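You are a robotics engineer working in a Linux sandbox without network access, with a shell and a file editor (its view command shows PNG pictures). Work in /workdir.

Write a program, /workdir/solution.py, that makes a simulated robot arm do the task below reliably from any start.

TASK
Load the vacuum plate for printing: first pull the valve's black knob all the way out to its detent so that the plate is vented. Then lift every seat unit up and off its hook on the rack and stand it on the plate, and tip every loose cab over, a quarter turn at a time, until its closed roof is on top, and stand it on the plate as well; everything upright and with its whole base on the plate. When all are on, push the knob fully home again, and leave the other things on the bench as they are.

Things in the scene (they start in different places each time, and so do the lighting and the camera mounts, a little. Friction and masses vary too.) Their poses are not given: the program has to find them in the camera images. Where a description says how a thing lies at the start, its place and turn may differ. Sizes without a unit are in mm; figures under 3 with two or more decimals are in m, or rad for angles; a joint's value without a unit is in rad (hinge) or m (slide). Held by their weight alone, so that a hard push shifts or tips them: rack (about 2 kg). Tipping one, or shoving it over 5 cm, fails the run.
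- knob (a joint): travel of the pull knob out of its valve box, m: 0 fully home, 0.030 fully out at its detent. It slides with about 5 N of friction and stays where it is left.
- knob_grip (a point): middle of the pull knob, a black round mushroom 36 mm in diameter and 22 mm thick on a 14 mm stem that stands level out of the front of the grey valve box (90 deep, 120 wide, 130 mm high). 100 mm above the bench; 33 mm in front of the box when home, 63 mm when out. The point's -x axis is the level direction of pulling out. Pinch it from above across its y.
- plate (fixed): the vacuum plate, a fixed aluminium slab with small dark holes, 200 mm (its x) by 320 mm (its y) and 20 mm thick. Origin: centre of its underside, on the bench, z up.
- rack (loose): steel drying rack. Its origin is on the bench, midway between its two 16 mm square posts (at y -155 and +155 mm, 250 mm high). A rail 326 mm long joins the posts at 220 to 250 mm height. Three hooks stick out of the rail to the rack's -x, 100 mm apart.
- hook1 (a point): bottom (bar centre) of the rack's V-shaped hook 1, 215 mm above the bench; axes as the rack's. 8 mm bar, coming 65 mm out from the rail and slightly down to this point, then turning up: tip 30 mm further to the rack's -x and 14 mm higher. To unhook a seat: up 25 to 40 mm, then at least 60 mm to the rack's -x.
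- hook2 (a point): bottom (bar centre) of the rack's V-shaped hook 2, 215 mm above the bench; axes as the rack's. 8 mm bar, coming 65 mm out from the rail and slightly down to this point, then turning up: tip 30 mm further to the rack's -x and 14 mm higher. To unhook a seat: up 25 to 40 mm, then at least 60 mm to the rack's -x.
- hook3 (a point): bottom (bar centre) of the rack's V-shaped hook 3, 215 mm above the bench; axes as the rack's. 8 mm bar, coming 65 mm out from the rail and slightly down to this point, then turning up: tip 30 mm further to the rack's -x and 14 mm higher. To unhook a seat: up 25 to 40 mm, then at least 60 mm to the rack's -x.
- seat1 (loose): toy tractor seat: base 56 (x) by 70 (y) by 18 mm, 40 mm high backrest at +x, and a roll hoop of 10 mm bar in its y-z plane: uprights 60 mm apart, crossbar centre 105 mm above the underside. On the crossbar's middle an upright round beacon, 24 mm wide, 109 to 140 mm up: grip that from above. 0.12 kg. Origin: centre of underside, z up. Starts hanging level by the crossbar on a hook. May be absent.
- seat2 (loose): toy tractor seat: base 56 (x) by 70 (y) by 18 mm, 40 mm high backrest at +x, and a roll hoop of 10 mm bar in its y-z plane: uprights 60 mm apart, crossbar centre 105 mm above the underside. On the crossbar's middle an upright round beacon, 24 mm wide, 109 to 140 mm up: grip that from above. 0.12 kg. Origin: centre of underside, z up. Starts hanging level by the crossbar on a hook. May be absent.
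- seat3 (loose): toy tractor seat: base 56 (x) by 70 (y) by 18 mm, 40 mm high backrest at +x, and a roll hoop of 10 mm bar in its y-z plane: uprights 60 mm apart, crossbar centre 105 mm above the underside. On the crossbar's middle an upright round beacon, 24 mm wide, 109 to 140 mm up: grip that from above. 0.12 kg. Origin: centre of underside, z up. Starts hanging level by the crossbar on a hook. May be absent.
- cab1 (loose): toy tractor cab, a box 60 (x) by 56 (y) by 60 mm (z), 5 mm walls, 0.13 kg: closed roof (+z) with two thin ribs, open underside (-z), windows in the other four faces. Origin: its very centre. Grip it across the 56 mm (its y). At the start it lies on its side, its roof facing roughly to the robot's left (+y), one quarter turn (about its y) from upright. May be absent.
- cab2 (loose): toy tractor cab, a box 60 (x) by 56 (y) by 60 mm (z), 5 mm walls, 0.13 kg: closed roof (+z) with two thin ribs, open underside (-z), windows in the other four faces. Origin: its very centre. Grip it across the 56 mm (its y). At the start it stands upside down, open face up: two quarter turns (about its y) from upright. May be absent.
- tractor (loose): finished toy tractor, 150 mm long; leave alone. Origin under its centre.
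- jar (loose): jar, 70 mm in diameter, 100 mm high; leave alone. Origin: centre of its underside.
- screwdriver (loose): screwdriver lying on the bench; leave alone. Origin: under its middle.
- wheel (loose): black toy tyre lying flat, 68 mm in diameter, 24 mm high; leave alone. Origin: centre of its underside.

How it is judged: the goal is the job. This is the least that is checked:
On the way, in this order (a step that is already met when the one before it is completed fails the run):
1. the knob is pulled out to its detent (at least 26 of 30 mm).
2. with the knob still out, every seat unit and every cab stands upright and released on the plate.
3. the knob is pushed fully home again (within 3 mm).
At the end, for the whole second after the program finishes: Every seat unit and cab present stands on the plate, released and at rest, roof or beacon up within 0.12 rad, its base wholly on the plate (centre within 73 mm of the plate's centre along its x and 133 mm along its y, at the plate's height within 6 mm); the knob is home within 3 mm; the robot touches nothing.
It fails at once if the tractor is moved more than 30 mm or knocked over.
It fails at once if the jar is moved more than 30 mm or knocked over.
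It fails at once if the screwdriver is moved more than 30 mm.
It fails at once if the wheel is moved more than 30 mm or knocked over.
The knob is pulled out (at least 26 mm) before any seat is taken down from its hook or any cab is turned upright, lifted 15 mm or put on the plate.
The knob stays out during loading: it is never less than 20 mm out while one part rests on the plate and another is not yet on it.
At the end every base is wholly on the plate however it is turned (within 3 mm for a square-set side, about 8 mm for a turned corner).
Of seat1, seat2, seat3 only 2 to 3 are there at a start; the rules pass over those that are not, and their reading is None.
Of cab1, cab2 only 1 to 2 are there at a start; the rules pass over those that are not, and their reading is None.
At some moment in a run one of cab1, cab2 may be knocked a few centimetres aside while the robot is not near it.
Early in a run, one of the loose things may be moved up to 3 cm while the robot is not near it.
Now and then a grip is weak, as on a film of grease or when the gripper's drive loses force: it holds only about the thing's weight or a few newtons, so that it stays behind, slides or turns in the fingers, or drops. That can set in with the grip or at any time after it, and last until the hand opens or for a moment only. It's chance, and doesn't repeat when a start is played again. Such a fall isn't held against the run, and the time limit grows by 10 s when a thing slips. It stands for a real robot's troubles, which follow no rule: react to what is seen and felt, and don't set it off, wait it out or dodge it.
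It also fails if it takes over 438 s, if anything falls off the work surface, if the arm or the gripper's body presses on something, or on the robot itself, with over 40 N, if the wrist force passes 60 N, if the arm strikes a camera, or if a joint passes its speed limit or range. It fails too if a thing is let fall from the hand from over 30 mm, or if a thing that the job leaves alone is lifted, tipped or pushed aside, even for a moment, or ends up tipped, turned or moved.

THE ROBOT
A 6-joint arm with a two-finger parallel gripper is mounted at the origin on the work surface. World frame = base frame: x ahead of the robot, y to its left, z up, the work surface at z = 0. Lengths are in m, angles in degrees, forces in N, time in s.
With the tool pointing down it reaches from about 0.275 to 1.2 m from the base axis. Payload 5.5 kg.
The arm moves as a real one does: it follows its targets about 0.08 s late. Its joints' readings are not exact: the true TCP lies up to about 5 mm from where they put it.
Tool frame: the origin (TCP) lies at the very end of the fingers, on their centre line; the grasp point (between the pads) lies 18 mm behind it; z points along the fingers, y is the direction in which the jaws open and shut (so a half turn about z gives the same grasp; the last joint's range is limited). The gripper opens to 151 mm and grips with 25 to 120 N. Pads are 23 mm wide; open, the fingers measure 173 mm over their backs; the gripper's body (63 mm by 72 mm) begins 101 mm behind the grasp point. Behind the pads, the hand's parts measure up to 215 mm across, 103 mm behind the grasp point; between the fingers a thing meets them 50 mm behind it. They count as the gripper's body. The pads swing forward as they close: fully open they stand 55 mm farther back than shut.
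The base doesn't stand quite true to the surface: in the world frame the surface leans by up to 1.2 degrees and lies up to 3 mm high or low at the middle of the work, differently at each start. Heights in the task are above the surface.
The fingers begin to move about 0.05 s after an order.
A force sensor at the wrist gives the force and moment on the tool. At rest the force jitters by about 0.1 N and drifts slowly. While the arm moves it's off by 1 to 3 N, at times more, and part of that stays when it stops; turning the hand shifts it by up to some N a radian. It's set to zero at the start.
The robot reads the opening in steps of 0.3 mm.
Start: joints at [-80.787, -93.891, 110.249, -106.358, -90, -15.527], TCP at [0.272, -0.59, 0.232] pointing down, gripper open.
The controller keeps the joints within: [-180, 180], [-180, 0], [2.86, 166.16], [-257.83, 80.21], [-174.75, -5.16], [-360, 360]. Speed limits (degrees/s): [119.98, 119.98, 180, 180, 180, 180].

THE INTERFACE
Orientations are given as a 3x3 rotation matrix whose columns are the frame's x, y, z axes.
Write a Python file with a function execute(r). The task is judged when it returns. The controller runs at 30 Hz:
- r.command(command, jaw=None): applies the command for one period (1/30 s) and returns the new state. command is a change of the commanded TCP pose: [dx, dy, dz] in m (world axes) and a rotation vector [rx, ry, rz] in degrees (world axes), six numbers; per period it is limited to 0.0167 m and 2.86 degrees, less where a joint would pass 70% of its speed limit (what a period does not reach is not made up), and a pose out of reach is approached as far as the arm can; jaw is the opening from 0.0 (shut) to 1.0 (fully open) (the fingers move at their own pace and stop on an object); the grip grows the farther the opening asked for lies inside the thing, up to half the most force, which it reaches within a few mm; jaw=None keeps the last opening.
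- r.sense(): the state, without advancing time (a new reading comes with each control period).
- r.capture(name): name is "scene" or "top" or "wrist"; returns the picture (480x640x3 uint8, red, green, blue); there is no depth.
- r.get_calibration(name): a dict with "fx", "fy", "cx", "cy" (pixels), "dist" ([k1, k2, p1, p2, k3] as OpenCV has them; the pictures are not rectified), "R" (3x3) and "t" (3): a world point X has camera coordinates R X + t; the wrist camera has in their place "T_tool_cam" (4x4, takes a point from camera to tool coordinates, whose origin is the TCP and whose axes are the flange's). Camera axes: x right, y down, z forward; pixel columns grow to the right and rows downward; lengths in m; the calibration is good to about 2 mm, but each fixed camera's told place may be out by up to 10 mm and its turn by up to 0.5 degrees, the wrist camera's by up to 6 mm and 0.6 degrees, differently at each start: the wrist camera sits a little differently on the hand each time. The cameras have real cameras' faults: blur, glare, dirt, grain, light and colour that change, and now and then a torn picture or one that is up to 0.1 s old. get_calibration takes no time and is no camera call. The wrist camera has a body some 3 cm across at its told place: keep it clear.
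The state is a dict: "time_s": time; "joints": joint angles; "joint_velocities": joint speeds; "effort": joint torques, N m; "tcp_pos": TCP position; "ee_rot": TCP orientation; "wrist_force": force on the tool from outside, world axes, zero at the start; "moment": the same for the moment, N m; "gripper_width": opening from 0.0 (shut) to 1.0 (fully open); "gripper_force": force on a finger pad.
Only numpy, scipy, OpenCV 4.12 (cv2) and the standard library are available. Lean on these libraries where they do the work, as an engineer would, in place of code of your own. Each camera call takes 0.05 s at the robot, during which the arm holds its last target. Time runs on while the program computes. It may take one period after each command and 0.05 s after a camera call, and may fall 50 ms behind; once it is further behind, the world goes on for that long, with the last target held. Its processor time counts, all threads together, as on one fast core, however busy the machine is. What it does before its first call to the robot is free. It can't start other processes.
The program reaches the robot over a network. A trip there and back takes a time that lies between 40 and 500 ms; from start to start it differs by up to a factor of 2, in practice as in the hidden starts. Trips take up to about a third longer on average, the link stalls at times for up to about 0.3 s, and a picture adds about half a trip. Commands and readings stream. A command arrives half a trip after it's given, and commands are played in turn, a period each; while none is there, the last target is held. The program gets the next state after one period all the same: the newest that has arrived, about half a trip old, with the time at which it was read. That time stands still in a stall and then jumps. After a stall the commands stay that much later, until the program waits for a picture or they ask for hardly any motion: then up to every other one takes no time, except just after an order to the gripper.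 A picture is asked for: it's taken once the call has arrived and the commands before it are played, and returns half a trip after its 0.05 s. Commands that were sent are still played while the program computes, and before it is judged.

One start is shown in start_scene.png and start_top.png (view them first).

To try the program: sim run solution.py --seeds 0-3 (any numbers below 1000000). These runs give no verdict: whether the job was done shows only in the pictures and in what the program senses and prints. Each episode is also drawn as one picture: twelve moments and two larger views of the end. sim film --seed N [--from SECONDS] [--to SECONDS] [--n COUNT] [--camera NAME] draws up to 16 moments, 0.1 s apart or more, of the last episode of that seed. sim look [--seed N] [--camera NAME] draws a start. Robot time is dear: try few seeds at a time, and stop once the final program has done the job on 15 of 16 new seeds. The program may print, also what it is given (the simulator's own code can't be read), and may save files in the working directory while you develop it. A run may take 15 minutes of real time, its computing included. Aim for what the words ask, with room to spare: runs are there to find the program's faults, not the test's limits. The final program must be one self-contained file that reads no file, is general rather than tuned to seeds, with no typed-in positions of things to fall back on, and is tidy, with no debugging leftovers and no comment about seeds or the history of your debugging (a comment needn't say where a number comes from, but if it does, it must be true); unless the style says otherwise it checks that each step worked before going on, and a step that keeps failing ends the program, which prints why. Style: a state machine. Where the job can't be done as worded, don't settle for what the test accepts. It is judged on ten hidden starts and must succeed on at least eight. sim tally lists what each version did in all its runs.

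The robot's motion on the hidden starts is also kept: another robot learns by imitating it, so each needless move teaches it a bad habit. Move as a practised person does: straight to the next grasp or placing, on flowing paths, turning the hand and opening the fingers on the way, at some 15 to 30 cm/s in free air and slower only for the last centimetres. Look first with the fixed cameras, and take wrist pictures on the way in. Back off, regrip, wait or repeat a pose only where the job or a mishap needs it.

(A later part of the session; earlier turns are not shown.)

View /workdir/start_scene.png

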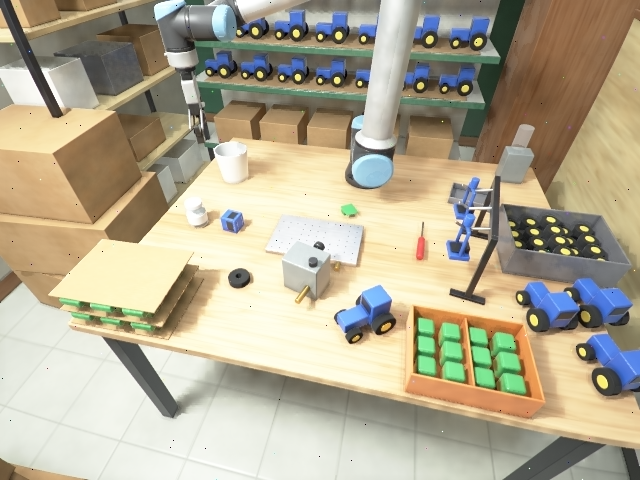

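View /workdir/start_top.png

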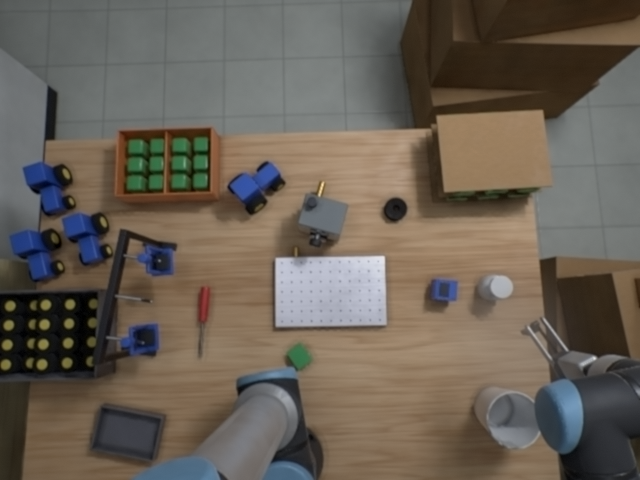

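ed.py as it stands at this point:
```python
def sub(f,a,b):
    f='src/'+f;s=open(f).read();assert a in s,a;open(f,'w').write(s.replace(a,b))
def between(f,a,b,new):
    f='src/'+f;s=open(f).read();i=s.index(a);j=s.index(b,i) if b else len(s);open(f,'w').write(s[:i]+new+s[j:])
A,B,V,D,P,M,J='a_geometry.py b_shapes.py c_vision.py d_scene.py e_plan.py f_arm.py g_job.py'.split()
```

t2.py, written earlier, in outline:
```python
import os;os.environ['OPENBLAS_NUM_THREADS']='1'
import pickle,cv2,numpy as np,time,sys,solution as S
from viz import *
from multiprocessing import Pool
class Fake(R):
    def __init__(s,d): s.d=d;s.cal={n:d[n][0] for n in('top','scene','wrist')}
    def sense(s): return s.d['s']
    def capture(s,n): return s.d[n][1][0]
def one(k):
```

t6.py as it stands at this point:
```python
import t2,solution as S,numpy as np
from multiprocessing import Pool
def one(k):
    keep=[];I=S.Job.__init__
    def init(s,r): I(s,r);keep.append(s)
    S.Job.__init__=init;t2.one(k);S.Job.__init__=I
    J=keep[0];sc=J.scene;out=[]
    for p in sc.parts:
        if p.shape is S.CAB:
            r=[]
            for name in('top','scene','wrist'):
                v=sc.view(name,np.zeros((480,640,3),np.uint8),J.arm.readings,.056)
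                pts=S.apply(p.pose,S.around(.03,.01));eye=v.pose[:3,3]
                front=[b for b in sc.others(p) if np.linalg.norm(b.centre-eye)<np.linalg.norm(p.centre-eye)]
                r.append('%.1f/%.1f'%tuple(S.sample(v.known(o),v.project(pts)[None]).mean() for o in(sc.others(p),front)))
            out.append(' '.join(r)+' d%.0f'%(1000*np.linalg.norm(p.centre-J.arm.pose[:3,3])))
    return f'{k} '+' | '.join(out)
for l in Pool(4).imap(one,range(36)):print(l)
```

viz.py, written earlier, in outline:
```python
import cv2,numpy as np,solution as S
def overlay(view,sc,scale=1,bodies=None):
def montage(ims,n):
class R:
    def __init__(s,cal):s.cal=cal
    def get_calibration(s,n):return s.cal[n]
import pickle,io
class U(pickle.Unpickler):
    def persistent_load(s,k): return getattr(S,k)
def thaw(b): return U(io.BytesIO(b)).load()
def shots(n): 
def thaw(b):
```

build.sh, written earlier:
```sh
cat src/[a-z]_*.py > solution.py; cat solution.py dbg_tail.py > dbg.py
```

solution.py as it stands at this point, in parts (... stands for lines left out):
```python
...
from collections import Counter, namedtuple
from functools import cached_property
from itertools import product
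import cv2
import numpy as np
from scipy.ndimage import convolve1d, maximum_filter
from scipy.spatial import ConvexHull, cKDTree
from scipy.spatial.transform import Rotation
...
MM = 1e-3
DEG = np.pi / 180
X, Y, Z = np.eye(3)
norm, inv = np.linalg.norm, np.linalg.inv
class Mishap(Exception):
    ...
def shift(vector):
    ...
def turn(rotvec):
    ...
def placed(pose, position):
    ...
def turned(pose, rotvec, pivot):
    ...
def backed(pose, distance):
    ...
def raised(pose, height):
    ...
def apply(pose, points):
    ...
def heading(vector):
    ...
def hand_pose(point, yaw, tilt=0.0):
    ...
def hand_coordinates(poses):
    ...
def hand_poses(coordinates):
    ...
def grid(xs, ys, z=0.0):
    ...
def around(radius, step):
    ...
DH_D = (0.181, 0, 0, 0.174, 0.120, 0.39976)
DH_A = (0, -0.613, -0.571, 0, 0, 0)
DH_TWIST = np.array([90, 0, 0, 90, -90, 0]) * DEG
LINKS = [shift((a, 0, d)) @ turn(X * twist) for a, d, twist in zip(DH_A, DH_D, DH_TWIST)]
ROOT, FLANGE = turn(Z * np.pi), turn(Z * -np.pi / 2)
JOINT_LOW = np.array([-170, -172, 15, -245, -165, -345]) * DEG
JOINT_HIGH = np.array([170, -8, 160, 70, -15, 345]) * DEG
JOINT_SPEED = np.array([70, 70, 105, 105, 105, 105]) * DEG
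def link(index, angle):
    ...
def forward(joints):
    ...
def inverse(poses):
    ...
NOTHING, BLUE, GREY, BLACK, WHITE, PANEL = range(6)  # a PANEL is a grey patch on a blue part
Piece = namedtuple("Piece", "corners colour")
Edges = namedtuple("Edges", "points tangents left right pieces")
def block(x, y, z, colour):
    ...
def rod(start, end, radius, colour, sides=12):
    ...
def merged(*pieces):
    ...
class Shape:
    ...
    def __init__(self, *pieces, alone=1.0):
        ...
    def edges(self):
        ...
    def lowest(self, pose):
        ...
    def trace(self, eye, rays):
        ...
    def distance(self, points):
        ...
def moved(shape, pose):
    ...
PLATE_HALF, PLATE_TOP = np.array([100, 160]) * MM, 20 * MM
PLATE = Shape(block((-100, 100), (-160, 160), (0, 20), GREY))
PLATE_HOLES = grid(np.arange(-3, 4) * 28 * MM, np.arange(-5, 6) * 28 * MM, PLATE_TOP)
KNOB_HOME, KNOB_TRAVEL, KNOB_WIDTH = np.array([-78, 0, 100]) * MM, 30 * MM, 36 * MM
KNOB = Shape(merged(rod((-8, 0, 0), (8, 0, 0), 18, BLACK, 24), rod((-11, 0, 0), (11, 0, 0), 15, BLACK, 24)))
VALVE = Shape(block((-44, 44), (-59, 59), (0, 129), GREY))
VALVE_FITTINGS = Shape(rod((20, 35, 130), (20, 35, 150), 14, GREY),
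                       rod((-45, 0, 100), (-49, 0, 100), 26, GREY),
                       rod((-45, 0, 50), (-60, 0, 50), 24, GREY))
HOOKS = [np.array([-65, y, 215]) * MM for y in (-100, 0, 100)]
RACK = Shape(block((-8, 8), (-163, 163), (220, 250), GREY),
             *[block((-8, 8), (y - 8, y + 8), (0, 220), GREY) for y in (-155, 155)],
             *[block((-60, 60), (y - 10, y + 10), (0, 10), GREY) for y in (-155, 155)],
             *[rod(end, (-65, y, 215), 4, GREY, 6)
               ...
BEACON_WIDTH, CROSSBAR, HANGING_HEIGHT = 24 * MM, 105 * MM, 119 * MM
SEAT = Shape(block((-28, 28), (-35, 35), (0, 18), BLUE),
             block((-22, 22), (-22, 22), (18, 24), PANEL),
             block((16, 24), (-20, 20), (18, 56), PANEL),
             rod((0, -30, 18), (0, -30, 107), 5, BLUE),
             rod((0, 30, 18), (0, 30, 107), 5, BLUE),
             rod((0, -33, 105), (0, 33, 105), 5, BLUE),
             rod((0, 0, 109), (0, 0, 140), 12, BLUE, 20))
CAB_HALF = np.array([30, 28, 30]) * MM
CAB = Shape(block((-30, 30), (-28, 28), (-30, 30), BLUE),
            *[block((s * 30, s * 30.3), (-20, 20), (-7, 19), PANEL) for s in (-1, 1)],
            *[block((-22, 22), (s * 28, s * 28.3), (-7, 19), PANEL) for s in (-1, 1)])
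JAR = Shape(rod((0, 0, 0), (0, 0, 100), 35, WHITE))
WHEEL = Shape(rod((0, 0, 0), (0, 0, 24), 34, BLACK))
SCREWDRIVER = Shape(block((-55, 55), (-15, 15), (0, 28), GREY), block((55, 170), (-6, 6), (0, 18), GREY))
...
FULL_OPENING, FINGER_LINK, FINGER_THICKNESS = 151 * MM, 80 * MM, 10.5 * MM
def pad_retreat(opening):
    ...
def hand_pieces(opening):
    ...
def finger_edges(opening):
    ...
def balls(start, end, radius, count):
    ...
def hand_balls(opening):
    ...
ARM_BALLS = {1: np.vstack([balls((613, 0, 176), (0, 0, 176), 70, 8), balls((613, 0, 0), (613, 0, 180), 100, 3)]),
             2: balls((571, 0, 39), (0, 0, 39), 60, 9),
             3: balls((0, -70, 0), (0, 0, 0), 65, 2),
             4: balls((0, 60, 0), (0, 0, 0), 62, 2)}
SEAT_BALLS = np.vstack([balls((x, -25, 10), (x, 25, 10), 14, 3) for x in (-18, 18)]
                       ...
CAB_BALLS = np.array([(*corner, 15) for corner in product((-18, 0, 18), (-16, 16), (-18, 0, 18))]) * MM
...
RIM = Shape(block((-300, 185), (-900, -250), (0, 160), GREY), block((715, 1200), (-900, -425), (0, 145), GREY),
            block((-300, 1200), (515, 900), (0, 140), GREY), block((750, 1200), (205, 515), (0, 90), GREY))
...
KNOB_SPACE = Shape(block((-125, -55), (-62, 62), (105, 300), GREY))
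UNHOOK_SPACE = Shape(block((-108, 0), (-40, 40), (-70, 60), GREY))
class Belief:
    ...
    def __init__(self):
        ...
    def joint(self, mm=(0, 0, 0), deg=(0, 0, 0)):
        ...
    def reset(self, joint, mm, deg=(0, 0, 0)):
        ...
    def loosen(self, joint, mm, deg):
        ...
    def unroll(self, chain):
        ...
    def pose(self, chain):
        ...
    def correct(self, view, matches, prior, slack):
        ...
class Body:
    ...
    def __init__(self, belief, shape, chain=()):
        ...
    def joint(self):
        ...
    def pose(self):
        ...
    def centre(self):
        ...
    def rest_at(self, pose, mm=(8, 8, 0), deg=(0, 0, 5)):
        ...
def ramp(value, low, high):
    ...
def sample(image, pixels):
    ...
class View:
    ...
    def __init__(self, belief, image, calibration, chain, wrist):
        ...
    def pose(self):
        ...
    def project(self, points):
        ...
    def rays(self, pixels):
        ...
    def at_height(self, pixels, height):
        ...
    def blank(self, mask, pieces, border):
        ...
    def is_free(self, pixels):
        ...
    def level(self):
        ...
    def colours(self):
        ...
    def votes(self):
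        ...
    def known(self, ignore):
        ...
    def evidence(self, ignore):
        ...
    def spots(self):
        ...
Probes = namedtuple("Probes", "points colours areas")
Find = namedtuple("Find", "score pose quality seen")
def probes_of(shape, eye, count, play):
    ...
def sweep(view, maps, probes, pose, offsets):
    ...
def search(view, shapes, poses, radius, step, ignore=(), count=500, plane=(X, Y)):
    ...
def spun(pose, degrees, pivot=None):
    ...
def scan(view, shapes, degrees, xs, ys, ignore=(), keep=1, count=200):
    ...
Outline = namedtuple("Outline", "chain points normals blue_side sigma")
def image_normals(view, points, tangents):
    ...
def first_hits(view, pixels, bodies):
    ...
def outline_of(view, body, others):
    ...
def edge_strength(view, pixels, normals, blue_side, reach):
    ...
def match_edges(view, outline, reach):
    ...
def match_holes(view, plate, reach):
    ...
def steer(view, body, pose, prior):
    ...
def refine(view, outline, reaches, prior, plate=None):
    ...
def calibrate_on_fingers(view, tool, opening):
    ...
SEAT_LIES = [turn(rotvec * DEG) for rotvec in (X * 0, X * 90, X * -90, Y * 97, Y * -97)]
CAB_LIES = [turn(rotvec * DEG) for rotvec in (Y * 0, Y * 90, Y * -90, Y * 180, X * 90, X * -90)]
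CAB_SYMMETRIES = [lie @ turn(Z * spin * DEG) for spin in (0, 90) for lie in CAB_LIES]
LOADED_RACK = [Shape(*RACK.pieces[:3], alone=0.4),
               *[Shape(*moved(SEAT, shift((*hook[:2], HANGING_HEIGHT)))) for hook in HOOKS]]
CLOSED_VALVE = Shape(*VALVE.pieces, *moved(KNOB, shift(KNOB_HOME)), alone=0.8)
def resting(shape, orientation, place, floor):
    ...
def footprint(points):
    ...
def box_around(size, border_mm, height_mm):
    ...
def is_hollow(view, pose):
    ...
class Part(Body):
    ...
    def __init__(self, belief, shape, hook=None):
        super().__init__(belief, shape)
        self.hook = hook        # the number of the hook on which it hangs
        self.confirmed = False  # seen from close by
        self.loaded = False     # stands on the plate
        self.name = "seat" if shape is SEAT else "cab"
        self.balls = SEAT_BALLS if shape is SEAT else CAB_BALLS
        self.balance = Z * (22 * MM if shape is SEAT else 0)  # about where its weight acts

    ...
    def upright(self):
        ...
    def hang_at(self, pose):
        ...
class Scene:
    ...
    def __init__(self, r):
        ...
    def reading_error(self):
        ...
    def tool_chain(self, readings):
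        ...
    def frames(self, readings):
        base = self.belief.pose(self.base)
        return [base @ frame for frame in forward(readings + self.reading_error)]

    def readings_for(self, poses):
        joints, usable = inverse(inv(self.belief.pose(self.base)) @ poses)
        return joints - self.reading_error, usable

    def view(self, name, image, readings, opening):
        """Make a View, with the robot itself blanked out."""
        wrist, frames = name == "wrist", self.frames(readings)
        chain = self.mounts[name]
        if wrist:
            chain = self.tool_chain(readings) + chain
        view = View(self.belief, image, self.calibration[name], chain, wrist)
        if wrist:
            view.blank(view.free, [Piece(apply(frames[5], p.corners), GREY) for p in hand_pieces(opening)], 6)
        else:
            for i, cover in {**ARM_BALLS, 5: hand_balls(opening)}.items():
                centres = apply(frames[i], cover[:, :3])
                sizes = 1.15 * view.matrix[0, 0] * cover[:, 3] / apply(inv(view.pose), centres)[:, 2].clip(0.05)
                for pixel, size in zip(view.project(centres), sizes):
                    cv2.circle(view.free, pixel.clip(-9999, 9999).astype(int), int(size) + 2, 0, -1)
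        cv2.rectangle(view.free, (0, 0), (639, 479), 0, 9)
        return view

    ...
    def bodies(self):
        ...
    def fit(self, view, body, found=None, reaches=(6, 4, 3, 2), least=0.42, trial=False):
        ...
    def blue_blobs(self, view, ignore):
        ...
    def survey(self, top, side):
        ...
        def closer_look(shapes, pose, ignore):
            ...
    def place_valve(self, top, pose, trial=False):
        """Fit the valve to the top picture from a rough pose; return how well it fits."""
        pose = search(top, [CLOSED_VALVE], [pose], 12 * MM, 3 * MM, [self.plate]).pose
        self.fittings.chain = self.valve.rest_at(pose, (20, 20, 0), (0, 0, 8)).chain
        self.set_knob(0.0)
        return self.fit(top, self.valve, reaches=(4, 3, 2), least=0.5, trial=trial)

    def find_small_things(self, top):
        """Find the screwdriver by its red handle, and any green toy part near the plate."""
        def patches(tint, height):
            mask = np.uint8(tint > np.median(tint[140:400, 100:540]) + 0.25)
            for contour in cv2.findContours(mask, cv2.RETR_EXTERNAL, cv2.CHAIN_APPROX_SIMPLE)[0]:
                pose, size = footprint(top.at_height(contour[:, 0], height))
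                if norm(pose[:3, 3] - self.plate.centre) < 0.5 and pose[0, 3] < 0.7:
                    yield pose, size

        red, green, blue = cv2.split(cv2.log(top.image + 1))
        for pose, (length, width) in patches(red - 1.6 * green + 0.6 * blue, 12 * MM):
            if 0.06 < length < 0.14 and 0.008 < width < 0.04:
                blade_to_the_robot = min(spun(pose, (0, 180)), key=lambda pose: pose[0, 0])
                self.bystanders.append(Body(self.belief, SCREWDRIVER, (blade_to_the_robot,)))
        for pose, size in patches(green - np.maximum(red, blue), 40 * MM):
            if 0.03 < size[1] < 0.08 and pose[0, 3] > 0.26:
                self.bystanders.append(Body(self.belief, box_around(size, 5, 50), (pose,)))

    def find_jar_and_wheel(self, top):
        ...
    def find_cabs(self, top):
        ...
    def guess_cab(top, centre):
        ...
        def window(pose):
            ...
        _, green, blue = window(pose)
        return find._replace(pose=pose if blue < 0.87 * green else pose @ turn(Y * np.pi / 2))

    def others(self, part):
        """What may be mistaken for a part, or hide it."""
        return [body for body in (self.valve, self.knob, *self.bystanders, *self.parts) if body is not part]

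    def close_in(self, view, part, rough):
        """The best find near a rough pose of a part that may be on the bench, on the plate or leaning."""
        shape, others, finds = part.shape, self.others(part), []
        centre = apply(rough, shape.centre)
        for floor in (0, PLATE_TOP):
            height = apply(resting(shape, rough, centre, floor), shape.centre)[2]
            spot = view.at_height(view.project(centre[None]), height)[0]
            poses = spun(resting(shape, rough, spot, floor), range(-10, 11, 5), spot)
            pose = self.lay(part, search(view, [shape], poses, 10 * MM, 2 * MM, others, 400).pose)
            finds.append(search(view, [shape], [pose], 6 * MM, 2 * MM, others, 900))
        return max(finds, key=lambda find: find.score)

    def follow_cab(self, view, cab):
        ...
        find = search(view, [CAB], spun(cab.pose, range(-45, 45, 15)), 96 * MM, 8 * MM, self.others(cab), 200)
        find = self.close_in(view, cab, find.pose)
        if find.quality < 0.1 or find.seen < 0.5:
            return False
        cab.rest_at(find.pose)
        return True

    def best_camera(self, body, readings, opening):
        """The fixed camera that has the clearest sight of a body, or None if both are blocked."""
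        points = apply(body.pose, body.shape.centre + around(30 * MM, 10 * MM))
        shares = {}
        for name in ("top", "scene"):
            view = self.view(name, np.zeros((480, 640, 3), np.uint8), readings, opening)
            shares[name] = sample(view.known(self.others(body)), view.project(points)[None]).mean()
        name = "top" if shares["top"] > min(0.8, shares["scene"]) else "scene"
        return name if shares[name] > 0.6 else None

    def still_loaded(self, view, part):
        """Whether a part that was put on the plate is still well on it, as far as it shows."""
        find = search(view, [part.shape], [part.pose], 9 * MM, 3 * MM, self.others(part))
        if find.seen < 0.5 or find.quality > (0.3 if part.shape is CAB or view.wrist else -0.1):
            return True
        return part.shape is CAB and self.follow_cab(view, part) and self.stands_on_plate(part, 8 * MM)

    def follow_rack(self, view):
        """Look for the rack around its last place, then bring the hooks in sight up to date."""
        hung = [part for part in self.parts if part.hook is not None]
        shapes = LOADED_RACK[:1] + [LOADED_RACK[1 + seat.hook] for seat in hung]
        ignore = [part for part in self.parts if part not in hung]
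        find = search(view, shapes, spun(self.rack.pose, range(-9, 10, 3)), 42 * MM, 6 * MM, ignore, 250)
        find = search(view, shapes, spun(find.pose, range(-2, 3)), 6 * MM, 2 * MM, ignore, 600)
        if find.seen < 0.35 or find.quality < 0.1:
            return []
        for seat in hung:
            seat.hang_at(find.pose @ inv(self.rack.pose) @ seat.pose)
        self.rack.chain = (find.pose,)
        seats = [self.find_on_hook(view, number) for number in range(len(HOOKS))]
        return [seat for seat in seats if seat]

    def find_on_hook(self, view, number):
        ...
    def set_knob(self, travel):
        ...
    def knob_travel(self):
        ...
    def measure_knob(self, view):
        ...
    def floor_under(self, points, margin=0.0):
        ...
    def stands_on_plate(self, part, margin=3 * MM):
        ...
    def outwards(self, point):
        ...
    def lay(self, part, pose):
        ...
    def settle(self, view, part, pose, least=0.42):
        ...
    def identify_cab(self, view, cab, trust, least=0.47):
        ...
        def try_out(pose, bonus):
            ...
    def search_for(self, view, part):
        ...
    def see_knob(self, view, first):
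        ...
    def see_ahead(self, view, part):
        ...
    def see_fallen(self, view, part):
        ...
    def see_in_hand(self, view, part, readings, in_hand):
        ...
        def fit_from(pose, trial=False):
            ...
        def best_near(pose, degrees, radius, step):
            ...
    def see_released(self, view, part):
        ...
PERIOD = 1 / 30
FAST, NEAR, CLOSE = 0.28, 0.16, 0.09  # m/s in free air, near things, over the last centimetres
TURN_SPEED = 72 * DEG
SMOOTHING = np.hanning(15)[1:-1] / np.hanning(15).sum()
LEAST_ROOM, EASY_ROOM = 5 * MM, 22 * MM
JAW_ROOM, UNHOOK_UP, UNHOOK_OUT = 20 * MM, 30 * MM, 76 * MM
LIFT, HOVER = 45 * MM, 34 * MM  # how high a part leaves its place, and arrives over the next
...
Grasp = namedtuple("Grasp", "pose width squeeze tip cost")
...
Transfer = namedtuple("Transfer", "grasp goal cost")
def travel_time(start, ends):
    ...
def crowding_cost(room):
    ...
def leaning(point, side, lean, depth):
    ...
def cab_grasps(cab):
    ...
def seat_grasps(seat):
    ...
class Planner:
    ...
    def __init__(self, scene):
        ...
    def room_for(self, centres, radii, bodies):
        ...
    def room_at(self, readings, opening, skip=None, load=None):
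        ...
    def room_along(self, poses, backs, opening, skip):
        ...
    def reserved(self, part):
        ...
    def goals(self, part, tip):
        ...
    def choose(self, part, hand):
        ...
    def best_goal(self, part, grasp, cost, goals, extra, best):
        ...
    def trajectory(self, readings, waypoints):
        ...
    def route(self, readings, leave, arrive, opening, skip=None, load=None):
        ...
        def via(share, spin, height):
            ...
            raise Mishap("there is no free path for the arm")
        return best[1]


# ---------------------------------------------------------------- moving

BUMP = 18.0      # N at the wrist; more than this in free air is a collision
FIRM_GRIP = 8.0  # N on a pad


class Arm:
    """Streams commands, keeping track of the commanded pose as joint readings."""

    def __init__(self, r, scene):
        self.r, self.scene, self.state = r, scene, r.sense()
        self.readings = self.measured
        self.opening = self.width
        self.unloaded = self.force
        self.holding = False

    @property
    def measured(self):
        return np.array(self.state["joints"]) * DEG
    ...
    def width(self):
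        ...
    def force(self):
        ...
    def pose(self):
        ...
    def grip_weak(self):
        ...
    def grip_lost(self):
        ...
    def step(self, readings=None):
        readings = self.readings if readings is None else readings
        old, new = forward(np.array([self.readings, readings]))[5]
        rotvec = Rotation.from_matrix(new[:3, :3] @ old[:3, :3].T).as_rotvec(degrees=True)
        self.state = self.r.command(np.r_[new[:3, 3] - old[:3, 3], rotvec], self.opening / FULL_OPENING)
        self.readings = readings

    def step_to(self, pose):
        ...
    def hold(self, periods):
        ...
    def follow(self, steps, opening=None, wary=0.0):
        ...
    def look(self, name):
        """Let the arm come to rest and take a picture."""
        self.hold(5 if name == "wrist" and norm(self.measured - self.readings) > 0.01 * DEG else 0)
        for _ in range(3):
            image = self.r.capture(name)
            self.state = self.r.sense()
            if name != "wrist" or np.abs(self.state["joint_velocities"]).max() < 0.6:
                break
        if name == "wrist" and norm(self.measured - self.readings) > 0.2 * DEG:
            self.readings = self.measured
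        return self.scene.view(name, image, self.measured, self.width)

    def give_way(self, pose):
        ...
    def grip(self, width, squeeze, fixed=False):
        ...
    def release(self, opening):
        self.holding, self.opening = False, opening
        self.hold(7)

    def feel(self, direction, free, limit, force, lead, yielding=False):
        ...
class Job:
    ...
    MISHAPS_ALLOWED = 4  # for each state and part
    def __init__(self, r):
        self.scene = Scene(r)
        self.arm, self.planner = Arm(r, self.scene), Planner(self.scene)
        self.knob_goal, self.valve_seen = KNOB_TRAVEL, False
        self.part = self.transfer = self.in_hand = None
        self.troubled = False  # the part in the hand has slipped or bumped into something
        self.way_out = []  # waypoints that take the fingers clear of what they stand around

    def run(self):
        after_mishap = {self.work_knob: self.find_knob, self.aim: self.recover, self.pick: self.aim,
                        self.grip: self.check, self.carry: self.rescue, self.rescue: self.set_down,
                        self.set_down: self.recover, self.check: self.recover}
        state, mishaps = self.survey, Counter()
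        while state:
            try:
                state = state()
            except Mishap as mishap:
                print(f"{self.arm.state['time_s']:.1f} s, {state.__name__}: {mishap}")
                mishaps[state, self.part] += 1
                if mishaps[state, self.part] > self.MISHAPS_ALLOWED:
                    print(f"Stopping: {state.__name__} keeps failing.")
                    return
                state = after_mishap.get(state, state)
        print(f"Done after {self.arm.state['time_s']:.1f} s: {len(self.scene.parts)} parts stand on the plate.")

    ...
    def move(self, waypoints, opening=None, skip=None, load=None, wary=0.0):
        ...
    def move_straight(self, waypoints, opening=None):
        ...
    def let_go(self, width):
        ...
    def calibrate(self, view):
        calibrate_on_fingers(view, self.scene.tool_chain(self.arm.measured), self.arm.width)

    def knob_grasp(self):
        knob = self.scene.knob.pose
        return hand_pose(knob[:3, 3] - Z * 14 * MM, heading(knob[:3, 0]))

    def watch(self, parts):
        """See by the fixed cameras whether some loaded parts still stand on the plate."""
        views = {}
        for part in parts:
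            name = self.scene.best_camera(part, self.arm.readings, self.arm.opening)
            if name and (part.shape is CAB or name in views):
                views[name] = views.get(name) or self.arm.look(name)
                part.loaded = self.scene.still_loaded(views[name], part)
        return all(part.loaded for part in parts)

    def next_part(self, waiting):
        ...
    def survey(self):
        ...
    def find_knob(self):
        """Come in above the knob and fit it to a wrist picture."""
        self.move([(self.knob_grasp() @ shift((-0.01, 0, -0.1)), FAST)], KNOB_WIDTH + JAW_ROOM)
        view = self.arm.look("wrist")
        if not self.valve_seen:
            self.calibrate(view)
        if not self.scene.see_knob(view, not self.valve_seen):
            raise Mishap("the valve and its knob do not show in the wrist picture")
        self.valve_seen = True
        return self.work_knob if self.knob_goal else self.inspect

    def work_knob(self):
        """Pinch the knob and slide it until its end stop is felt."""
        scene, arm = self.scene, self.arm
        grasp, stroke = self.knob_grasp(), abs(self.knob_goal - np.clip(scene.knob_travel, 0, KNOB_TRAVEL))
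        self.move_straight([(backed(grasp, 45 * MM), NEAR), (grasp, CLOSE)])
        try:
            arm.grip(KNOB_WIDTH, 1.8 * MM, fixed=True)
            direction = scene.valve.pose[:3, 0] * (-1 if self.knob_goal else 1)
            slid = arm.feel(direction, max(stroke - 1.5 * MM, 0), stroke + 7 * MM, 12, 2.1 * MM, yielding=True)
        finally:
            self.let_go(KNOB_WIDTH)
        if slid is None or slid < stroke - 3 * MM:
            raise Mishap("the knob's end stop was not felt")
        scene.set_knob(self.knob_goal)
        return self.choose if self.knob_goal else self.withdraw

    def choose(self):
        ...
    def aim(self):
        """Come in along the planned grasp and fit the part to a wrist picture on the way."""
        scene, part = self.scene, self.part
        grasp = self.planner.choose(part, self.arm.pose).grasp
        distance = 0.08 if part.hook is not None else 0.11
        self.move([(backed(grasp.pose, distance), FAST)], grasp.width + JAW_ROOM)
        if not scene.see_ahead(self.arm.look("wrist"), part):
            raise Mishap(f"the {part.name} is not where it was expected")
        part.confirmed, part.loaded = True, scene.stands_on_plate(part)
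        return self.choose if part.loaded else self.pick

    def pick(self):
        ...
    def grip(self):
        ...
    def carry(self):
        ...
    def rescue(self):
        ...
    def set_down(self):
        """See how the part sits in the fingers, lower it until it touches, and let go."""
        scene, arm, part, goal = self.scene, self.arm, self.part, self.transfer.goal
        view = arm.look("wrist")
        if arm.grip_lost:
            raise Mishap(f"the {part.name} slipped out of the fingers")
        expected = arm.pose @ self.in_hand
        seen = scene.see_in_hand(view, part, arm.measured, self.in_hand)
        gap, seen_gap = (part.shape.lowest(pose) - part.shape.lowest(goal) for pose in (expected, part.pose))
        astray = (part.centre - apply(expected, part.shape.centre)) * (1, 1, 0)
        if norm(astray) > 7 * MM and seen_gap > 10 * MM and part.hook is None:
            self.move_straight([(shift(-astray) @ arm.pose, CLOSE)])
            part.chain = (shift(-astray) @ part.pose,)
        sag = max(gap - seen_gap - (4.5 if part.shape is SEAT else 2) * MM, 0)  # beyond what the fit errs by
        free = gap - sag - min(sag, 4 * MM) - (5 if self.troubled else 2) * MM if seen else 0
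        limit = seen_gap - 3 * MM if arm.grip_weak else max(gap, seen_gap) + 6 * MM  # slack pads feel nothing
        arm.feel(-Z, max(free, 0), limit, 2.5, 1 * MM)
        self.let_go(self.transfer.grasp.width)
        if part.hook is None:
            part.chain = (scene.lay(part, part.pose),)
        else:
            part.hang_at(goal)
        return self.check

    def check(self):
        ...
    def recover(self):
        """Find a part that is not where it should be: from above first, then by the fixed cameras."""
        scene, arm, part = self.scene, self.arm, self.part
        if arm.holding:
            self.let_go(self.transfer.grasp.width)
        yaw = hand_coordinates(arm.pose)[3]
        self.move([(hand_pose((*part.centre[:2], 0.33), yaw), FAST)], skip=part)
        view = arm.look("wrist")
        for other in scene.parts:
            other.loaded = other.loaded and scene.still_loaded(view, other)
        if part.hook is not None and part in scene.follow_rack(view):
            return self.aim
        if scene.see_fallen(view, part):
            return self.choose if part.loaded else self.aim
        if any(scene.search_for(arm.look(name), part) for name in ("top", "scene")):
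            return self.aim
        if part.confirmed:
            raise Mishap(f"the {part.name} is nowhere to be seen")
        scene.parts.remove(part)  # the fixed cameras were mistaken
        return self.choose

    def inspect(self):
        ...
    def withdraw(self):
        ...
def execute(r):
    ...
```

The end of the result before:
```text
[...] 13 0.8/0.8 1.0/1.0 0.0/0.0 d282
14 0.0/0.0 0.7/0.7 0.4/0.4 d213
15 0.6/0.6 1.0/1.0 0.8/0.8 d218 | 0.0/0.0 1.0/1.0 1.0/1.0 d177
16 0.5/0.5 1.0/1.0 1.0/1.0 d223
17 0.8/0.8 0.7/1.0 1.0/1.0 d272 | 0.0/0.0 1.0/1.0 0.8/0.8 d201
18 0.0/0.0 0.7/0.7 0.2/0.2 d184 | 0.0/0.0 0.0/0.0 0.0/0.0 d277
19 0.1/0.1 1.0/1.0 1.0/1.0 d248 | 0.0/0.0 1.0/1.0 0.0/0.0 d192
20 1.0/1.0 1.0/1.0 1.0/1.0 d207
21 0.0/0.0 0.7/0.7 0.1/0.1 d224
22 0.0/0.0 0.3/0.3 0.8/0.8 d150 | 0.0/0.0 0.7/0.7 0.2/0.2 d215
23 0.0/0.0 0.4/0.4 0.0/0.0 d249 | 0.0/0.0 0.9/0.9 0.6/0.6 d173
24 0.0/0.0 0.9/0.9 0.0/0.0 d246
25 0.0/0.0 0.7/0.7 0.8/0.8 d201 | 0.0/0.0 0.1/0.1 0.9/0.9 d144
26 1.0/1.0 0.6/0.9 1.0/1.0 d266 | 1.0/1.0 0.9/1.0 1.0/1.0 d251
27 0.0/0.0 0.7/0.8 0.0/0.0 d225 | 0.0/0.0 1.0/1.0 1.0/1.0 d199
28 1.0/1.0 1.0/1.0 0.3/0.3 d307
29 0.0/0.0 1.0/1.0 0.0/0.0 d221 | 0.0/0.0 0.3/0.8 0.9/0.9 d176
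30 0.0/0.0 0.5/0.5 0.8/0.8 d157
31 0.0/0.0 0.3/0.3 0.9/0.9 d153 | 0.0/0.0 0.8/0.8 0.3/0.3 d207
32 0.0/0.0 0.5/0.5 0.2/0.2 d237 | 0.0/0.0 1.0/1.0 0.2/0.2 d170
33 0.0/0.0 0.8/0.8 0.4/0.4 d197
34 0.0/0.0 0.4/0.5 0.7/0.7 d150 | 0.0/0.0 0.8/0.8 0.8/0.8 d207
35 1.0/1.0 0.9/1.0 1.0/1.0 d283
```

```bash
cd /workdir && python3 - <<'E'
from ed import *
between(D,'    def best_camera','    def still_loaded','''    def best_camera(self, body, readings, opening, names=("top", "wrist", "scene")):
        """The first camera that has a clear sight of a body, else the best; None if all are blocked."""
        points, shares = body.centre + around(30 * MM, 10 * MM), {}
        for name in names:
            view = self.view(name, np.zeros((480, 640, 3), np.uint8), readings, opening)
            shares[name] = sample(view.known(self.in_front(view, body)), view.project(points)[None]).mean()
            if shares[name] > 0.85:
                break
        return max(shares, key=shares.get) if max(shares.values()) > 0.65 else None

''')
sub(D,'''    def close_in(''','''    def in_front(self, view, part):
        eye = view.pose[:3, 3]
        return [body for body in self.others(part) if norm(body.centre - eye) < norm(part.centre - eye) + 50 * MM]

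    def close_in(''')
sub(D,"[part.pose], 9 * MM, 3 * MM, self.others(part))","[part.pose], 9 * MM, 3 * MM, self.in_front(view, part))")
sub(D,'readings, opening, names=("top", "wrist", "scene")):','readings, opening):')
sub(D,"        for name in names:\n",'        for name in ("top", "wrist", "scene"):\n')
sub(J,'''    def watch(self, parts):
        """See by the fixed cameras whether''','''    def vantage(self):
        """The lowest of some poses over the knob from which the cameras can see every loaded cab."""
        scene = self.scene
        poses = [self.knob_grasp() @ shift((-back, 0, -up)) for back, up in ((0.01, 0.1), (0.07, 0.15), (0.13, 0.2))]
        cabs = [part for part in scene.parts if part.loaded and part.shape is CAB]
        for pose, readings, usable in zip(poses, *scene.readings_for(np.array(poses))):
            if usable and all(scene.best_camera(cab, readings, KNOB_WIDTH + JAW_ROOM) for cab in cabs):
                return pose
        return poses[0]

    def watch(self, parts):
        """See whether''')
sub(J,"self.move([(self.knob_grasp() @ shift((-0.01, 0, -0.1)), FAST)], KNOB_WIDTH","self.move([(self.vantage(), FAST)], KNOB_WIDTH")
sub(J,"self.move_straight([(backed(grasp, 45 * MM), NEAR), (grasp, CLOSE)])","self.move([(backed(grasp, 45 * MM), NEAR), (grasp, CLOSE)])")
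E
sh build.sh; cat > t6.py <<'E'
import t2,solution as S,numpy as np,time
from multiprocessing import Pool
def one(k):
    keep=[];I=S.Job.__init__
    def init(s,r): I(s,r);keep.append(s)
    S.Job.__init__=init;t2.one(k);S.Job.__init__=I
    J=keep[0];sc=J.scene;t=time.time();p=J.vantage();t=time.time()-t;q=sc.readings_for(p[None])[0][0]
    J.move([(p,.28)]);n=len(J.planner.route(J.arm.readings,[],[(S.backed(J.knob_grasp(),.045),S.NEAR),(J.knob_grasp(),S.CLOSE)],.056))
    return f'{k} z{p[2,3]:.2f} {t:.2f}s n{n}'+str([sc.best_camera(c,q,.056) for c in sc.parts if c.shape is S.CAB])
for l in Pool(4).imap(one,range(36)):print(l)
E
python3 t6.py
```

```text
0 z0.19 0.06s n38['scene', 'wrist']
1 z0.19 0.05s n38['scene']
2 z0.19 0.07s n38['wrist', 'scene']
3 z0.19 0.01s n38['top']
4 z0.24 0.17s n51['scene', 'scene']
5 z0.19 0.04s n38['scene']
6 z0.19 0.03s n38['scene']
7 z0.29 0.12s n65['wrist', 'wrist']
8 z0.19 0.03s n38['scene']
9 z0.19 0.04s n38['wrist']
10 z0.19 0.05s n38['wrist', 'wrist']
11 z0.19 0.03s n38['wrist']
12 z0.24 0.10s n51['wrist', 'wrist']
13 z0.19 0.04s n38['scene']
14 z0.19 0.03s n38['scene']
15 z0.19 0.05s n38['wrist', 'wrist']
16 z0.19 0.02s n38['wrist']
17 z0.19 0.06s n38['wrist', 'scene']
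18 z0.24 0.13s n51['scene', 'scene']
19 z0.19 0.05s n38['wrist', 'scene']
20 z0.19 0.01s n38['top']
21 z0.19 0.04s n38['scene']
22 z0.19 0.08s n38['wrist', 'scene']
23 z0.24 0.10s n51['scene', 'wrist']
24 z0.19 0.04s n38['scene']
25 z0.19 0.09s n38['wrist', 'wrist']
26 z0.19 0.03s n38['top', 'top']
27 z0.19 0.06s n38['scene', 'wrist']
28 z0.19 0.01s n38['top']
29 z0.19 0.06s n38['scene', 'wrist']
30 z0.19 0.03s n38['wrist']
31 z0.19 0.07s n38['wrist', 'scene']
32 z0.24 0.08s n51['wrist', 'top']
33 z0.19 0.04s n38['scene']
34 z0.19 0.09s n38['wrist', 'wrist']
35 z0.19 0.01s n38['top']
```

```bash
cd /workdir && cat > t7.py <<'E'
from viz import *
import glob
for n in sorted({f[6:10] for f in glob.glob('d/run_*.shot')}):
  for x in shots(n):
    if x['state'] in('find_knob','recover','inspect','withdraw','pick','aim'):
        sc,_,_=thaw(x['after']);v=sc.view(x['cam'],x['img'],x['q'],x['w']);o=[]
        for p in sc.parts:
            if p.loaded:
                f=S.search(v,[p.shape],[p.pose],.009,.003,sc.in_front(v,p))
                if f.seen>.5:o.append('%s q%.2f s%.1f'%(p.name,f.quality,f.seen))
        if o:print(n,'%.0f'%x['t'],x['state'],x['cam'],o)
E
python3 t7.py
```

```text
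1206 81 find_knob wrist ['cab q0.75 s1.0']
1206 82 inspect scene ['seat q0.12 s1.0', 'seat q0.07 s1.0', 'cab q0.63 s1.0']
1206 88 withdraw scene ['seat q0.13 s1.0', 'seat q0.07 s1.0', 'cab q0.64 s1.0']
47d7 22 aim wrist ['seat q0.67 s0.9']
47d7 64 find_knob wrist ['cab q-0.69 s1.0']
47d7 65 inspect top ['seat q0.94 s1.0', 'seat q0.92 s1.0']
47d7 76 find_knob wrist ['cab q-0.25 s1.0']
47d7 77 inspect top ['seat q0.95 s1.0', 'seat q0.93 s1.0', 'cab q0.54 s1.0']
47d7 83 withdraw top ['seat q0.95 s1.0', 'seat q0.92 s1.0', 'cab q0.53 s1.0']
5bab 68 find_knob wrist ['seat q0.60 s0.5', 'seat q0.56 s0.7']
5bab 68 inspect scene ['seat q0.68 s1.0', 'seat q0.92 s1.0']
5bab 71 aim wrist ['cab q0.86 s1.0']
5bab 73 find_knob wrist ['seat q0.60 s0.5', 'seat q0.58 s0.7']
5bab 73 inspect scene ['seat q0.68 s1.0', 'seat q0.92 s1.0', 'cab q0.88 s1.0']
5bab 80 withdraw scene ['seat q0.67 s1.0', 'seat q0.92 s1.0', 'cab q0.89 s1.0']
6d31 29 aim wrist ['seat q0.78 s1.0']
6d31 73 inspect scene ['seat q0.90 s0.9', 'cab q0.87 s1.0']
6d31 80 withdraw scene ['seat q0.94 s0.5', 'cab q0.89 s1.0']
8d8b 46 aim wrist ['seat q0.71 s0.7']
8d8b 58 aim wrist ['seat q0.46 s0.6']
c7dc 29 aim wrist ['seat q0.75 s1.0']
c7dc 71 find_knob wrist ['seat q0.79 s1.0', 'cab q0.87 s0.6']
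c7dc 71 inspect scene ['seat q0.79 s1.0', 'seat q0.58 s1.0', 'cab q0.83 s0.7']
```

```bash
cd /workdir && python3 - <<'E'
from ed import *
between(D,'        find = search(view, [part.shape], [part.pose], 9','    def follow_rack','''        reach = 27 * MM if part.shape is CAB else 9 * MM
        find = search(view, [part.shape], [part.pose], reach, 3 * MM, self.in_front(view, part))
        if find.seen < 0.5:
            return True
        if part.shape is SEAT:
            return find.quality > (0.2 if view.wrist else -0.1)
        if find.quality > 0.3 and norm((find.pose - part.pose)[:3, 3]) < 8 * MM:
            return True
        return self.follow_cab(view, part) and self.stands_on_plate(part, 8 * MM)

''')
sub(D,"        self.loaded = False     # stands on the plate\n","        self.loaded = False     # stands on the plate\n        self.cleared = False    # was doubted from afar, but stood on the plate all the same\n")
sub(J,"            name = self.scene.best_camera(part, self.arm.readings, self.arm.opening)","            name = not part.cleared and self.scene.best_camera(part, self.arm.readings, self.arm.opening)")
sub(J,"        part.confirmed, part.loaded = True, scene.stands_on_plate(part)\n","        part.confirmed = True\n        part.loaded = part.cleared = scene.stands_on_plate(part)\n")
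# settle waits
sub(M,"        self.holding = False\n\n    @property\n    def measured","        self.holding = False\n        self.idle = SETTLING  # periods since the target last moved\n\n    @property\n    def measured")
sub(M,"FIRM_GRIP = 8.0  # N on a pad","FIRM_GRIP = 8.0  # N on a pad\nSETTLING = 5     # periods that the arm needs to come to rest")
sub(M,"        self.readings = readings\n\n    def step_to","        self.idle = self.idle + 1 if norm(readings - self.readings) < 0.01 * DEG else 0\n        self.readings = readings\n\n    def step_to")
sub(M,'''        self.hold(5 if name == "wrist" and norm(self.measured - self.readings) > 0.01 * DEG else 0)''','''        self.hold(SETTLING - self.idle if name == "wrist" else 0)''')
sub(M,"self.hold(7)","self.hold(8)")
sub(J,"(5 if self.troubled else 2) * MM if seen","(5 if self.troubled else 1.5) * MM if seen")
# overlook from another side on each try
sub(J,"        yaw = hand_coordinates(arm.pose)[3]\n","        yaw = hand_coordinates(arm.pose)[3]\n        if self.mishaps[self.recover, part]:  # the fingers may have hidden it\n            yaw -= np.copysign(130 * DEG, yaw)\n")
sub(J,"        state, mishaps = self.survey, Counter()","        state = self.survey")
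sub(J,"                mishaps[state, self.part] += 1\n                if mishaps[","                self.mishaps[state, self.part] += 1\n                if self.mishaps[")
sub(J,"        self.way_out = []  # way","        self.mishaps = Counter()\n        self.way_out = []  # way")
sub(D,"    def find_small_things(self, top):","    def find_small_things(self, top):")
between(D,"        for pose, (length, width) in patches(red","        for pose, size in patches(green","""        handles = [pose for pose, (length, width) in patches(red - 1.6 * green + 0.6 * blue, 12 * MM)
                   if 0.06 < length < 0.14 and 0.008 < width < 0.04]
        for pose in sorted(handles, key=lambda pose: pose[0, 3])[:1]:
            blade_to_the_robot = min(spun(pose, (0, 180)), key=lambda pose: pose[0, 0])
            self.bystanders.append(Body(self.belief, SCREWDRIVER, (blade_to_the_robot,)))
""")
E
sh build.sh; sed -i "s/\[p.pose\],.009,/[p.pose],.027 if p.name=='cab' else .009,/; s/s%.1f'%(p.name,f.quality,f.seen)/d%.0f'%(p.name,f.quality,1000*np.linalg.norm((f.pose-p.pose)[:3,3]))/" t7.py; python3 t7.py | grep cab; rm -f d/run_fb7c* d/run_8d8b* d/run_cb73* d/run_6d31* d/run_c7dc*; sim run dbg.py --seeds 53-58 2>&1 | tee d/o53.txt | grep -v "check \|aim \|drawn"
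```

```text
1206 81 find_knob wrist ['cab q0.75 d0']
1206 82 inspect scene ['seat q0.12 d7', 'seat q0.07 d6', 'cab q0.63 d4']
1206 88 withdraw scene ['seat q0.13 d7', 'seat q0.07 d6', 'cab q0.64 d4']
47d7 64 find_knob wrist ['cab q-0.69 d23']
47d7 76 find_knob wrist ['cab q0.22 d27']
47d7 77 inspect top ['seat q0.95 d4', 'seat q0.93 d3', 'cab q0.91 d27']
47d7 83 withdraw top ['seat q0.95 d4', 'seat q0.92 d4', 'cab q0.90 d27']
5bab 71 aim wrist ['cab q0.86 d0']
5bab 73 inspect scene ['seat q0.68 d9', 'seat q0.92 d9', 'cab q0.94 d18']
5bab 80 withdraw scene ['seat q0.67 d9', 'seat q0.92 d9', 'cab q0.94 d18']
6d31 73 inspect scene ['seat q0.90 d9', 'cab q0.89 d18']
6d31 80 withdraw scene ['seat q0.94 d9', 'cab q0.91 d18']
c7dc 71 find_knob wrist ['seat q0.79 d0', 'cab q0.87 d0']
c7dc 71 inspect scene ['seat q0.79 d9', 'seat q0.58 d9', 'cab q0.87 d15']
seed 53: ran (85.71 s, 4.12 s of it while the program computed)
  peaks (forces smoothed over 0.04 s; joint_speed as a share of its limit): {'wrist_N': 28.35, 'joint_speed': 0.54}
  printed:
    /workdir/d/run_58b1.pkl
      0.0 survey     0.98 0.90 0.91 0.42 0.59 0.51 0.90
      1.1 find_knob  0.59 0.73
      4.4 work_knob  feel(free 28.5 lim 37.0)=28.5
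     16.5 set_down  seat 0.83 0.83 feel(free 28.1 lim 40.0)=34.4
     28.1 set_down  seat 0.80 0.80 feel(free 29.1 lim 40.0)=33.9
     39.1 set_down  seat 0.84 0.84 feel(free 30.9 lim 40.0)=33.7
     50.4 set_down  cab 0.95 0.95 feel(free 32.5 lim 41.7)=34.0
     62.5 set_down  cab 0.80 0.80 feel(free 32.5 lim 40.0)=32.9
     65.2 pick      cab cab:True
     70.3 set_down  cab 0.93 0.93 feel(free 32.5 lim 40.5)=34.7
     73.8 find_knob cab 0.69
     76.6 inspect   cab cab:True cab:True seat:True seat:True seat:True
     77.0 work_knob cab feel(free 24.1 lim 32.6)=30.4
     82.5 withdraw  cab cab:True cab:True
    Done after 84.2 s: 5 parts stand on the plate.
    peak 30 N
seed 54: ran (67.92 s, 3.18 s of it while the program computed)
  peaks (forces smoothed over 0.04 s; joint_speed as a share of its limit): {'wrist_N': 31.45, 'joint_speed': 0.58}
  printed:
    /workdir/d/run_1362.pkl
      0.0 survey     0.98 0.82 0.77 0.42 0.47 0.43 0.82
      0.8 find_knob  0.90 0.56
      4.2 work_knob  feel(free 28.2 lim 36.7)=28.4
     15.2 set_down  seat 0.78 0.78 feel(free 32.5 lim 40.0)=34.5
     24.8 set_down  seat 0.75 0.75 feel(free 30.7 lim 40.0)=32.3
     35.5 set_down  seat 0.82 0.82 feel(free 32.5 lim 40.0)=35.3
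     45.9 set_down  cab 0.84 0.84 feel(free 32.5 lim 40.0)=34.1
     53.4 set_down  cab 0.99 0.99 feel(free 32.5 lim 40.5)=35.1
     56.5 find_knob cab 0.72
     59.8 inspect   cab cab:True seat:True
     60.2 work_knob cab feel(free 27.9 lim 36.4)=30.3
     65.2 withdraw  cab
    Done after 66.4 s: 4 parts stand on the plate.
    peak 32 N
seed 55: ran (58.11 s, 2.72 s of it while the program computed)
  peaks (forces smoothed over 0.04 s; joint_speed as a share of its limit): {'wrist_N': 31.07, 'joint_speed': 0.57}
  printed:
    /workdir/d/run_fa7c.pkl
      0.0 survey     0.98 0.82 0.64 0.49 0.37 0.36 0.82
      1.2 find_knob  0.57 0.45
      4.5 work_knob  feel(free 27.5 lim 36.0)=28.9
     16.6 set_down  seat 0.78 0.78 feel(free 32.5 lim 40.0)=34.3
    19.8 s, check: the seat does not rest as it was set down
     19.8 recover   seat 0.87
    26.3 s, carry: the grip went weak
     26.3 rescue    seat
     26.3 set_down  seat 0.78 0.78 feel(free 0.0 lim -2.7)=None
     31.1 set_down  seat 0.80 0.80 feel(free 32.5 lim 40.0)=34.6
     42.5 set_down  cab 0.97 0.97 feel(free 32.5 lim 40.0)=34.2
     45.7 find_knob cab 0.76
     48.6 inspect   cab cab:True
     49.1 work_knob cab feel(free 22.9 lim 31.4)=30.3
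     54.9 withdraw  cab cab:True
    Done after 56.5 s: 3 parts stand on the plate.
    peak 32 N
seed 56: ran (52.9 s, 2.35 s of it while the program computed)
  peaks (forces smoothed over 0.04 s; joint_speed as a share of its limit): {'wrist_N': 27.81, 'joint_speed': 0.57}
  printed:
    /workdir/d/run_6bf1.pkl
      0.0 survey     0.97 0.90 0.86 0.45 0.34 0.36 0.90
      1.0 find_knob  0.90 0.53
      4.2 work_knob  feel(free 28.5 lim 37.0)=29.2
    12.6 s, aim: the seat is not where it was expected
     12.6 recover   seat
     18.7 set_down  seat 0.77 0.77 feel(free 32.5 lim 40.0)=34.2
     27.7 set_down  seat 0.77 0.77 feel(free 32.5 lim 40.0)=34.1
     38.6 set_down  cab 0.87 0.87 feel(free 32.5 lim 40.0)=34.3
     41.7 find_knob cab 0.63
     44.6 inspect   cab cab:True seat:True seat:True
     45.1 work_knob cab feel(free 27.4 lim 35.9)=30.4
     49.7 withdraw  cab cab:True
    Done after 51.4 s: 3 parts stand on the plate.
    peak 28 N
seed 57: ran (68.75 s, 3.82 s of it while the program computed)
  peaks (forces smoothed over 0.04 s; joint_speed as a share of its limit): {'wrist_N': 25.35, 'joint_speed': 0.58}
  printed:
    /workdir/d/run_918f.pkl
      0.0 survey     0.96 0.83 0.77 0.38 0.33 0.40 0.83
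      1.1 find_knob  0.45 0.33
    4.3 s, find_knob: the valve and its knob do not show in the wrist picture
      4.3 find_knob  0.44 0.27
    5.5 s, find_knob: the valve and its knob do not show in the wrist picture
      5.5 find_knob  0.45 0.46
      6.6 work_knob  feel(free 28.5 lim 37.0)=28.9
     19.0 set_down  seat 0.75 0.75 feel(free 32.5 lim 40.0)=33.8
     28.6 set_down  seat 0.83 0.83 feel(free 32.5 lim 40.0)=34.2
     38.9 set_down  seat 0.80 0.80 feel(free 32.5 lim 40.0)=34.1
     49.4 set_down  cab 0.70 0.70 feel(free 32.5 lim 40.0)=34.8
     57.0 set_down  cab 0.86 0.86 feel(free 32.5 lim 40.6)=34.6
     60.3 find_knob cab 0.24
    63.1 s, find_knob: the valve and its knob do not show in the wrist picture
     63.1 find_knob cab 0.32
    64.3 s, find_knob: the valve and its knob do not show in the wrist picture
     64.3 find_knob cab 0.32
    65.2 s, find_knob: the valve and its knob do not show in the wrist picture
     65.2 find_knob cab 0.32
    66.2 s, find_knob: the valve and its knob do not show in the wrist picture
     66.2 find_knob cab 0.32
    67.2 s, find_knob: the valve and its knob do not show in the wrist picture
    Stopping: find_knob keeps failing.
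    peak 25 N
seed 58: ran (91.37 s, 4.85 s of it while the program computed)
  peaks (forces smoothed over 0.04 s; joint_speed as a share of its limit): {'wrist_N': 32.88, 'joint_speed': 0.58}
  printed:
    /workdir/d/run_db44.pkl
      0.0 survey     0.94 0.83 0.77 0.36 0.40 0.37 0.83
      1.1 find_knob  0.93 0.69
      4.4 work_knob  feel(free 28.5 lim 37.0)=29.0
     16.2 set_down  seat 0.77 0.77 feel(free 32.5 lim 40.0)=35.2
     26.7 set_down  seat 0.80 0.80 feel(free 32.5 lim 40.0)=34.9
     37.9 set_down  seat 0.77 0.77 feel(free 32.5 lim 40.0)=35.3
     51.6 set_down  cab 1.00 1.00 feel(free 32.5 lim 40.0)=34.9
     59.7 set_down  cab 0.55 0.32 0.55 feel(free 32.5 lim 40.0)=33.5
     65.5 pick      cab cab:True
     71.5 set_down  cab 0.59 0.00 0.59 feel(free 32.5 lim 40.0)=34.2
     74.8 find_knob cab 0.63
     77.3 inspect   cab cab:True cab:False seat:True
     80.5 find_knob cab 0.64
     82.7 inspect   cab cab:True seat:True
     83.2 work_knob cab feel(free 26.4 lim 34.9)=30.3
     88.2 withdraw  cab cab:True
    Done after 89.8 s: 5 parts stand on the plate.
    peak 34 N
6 run
```

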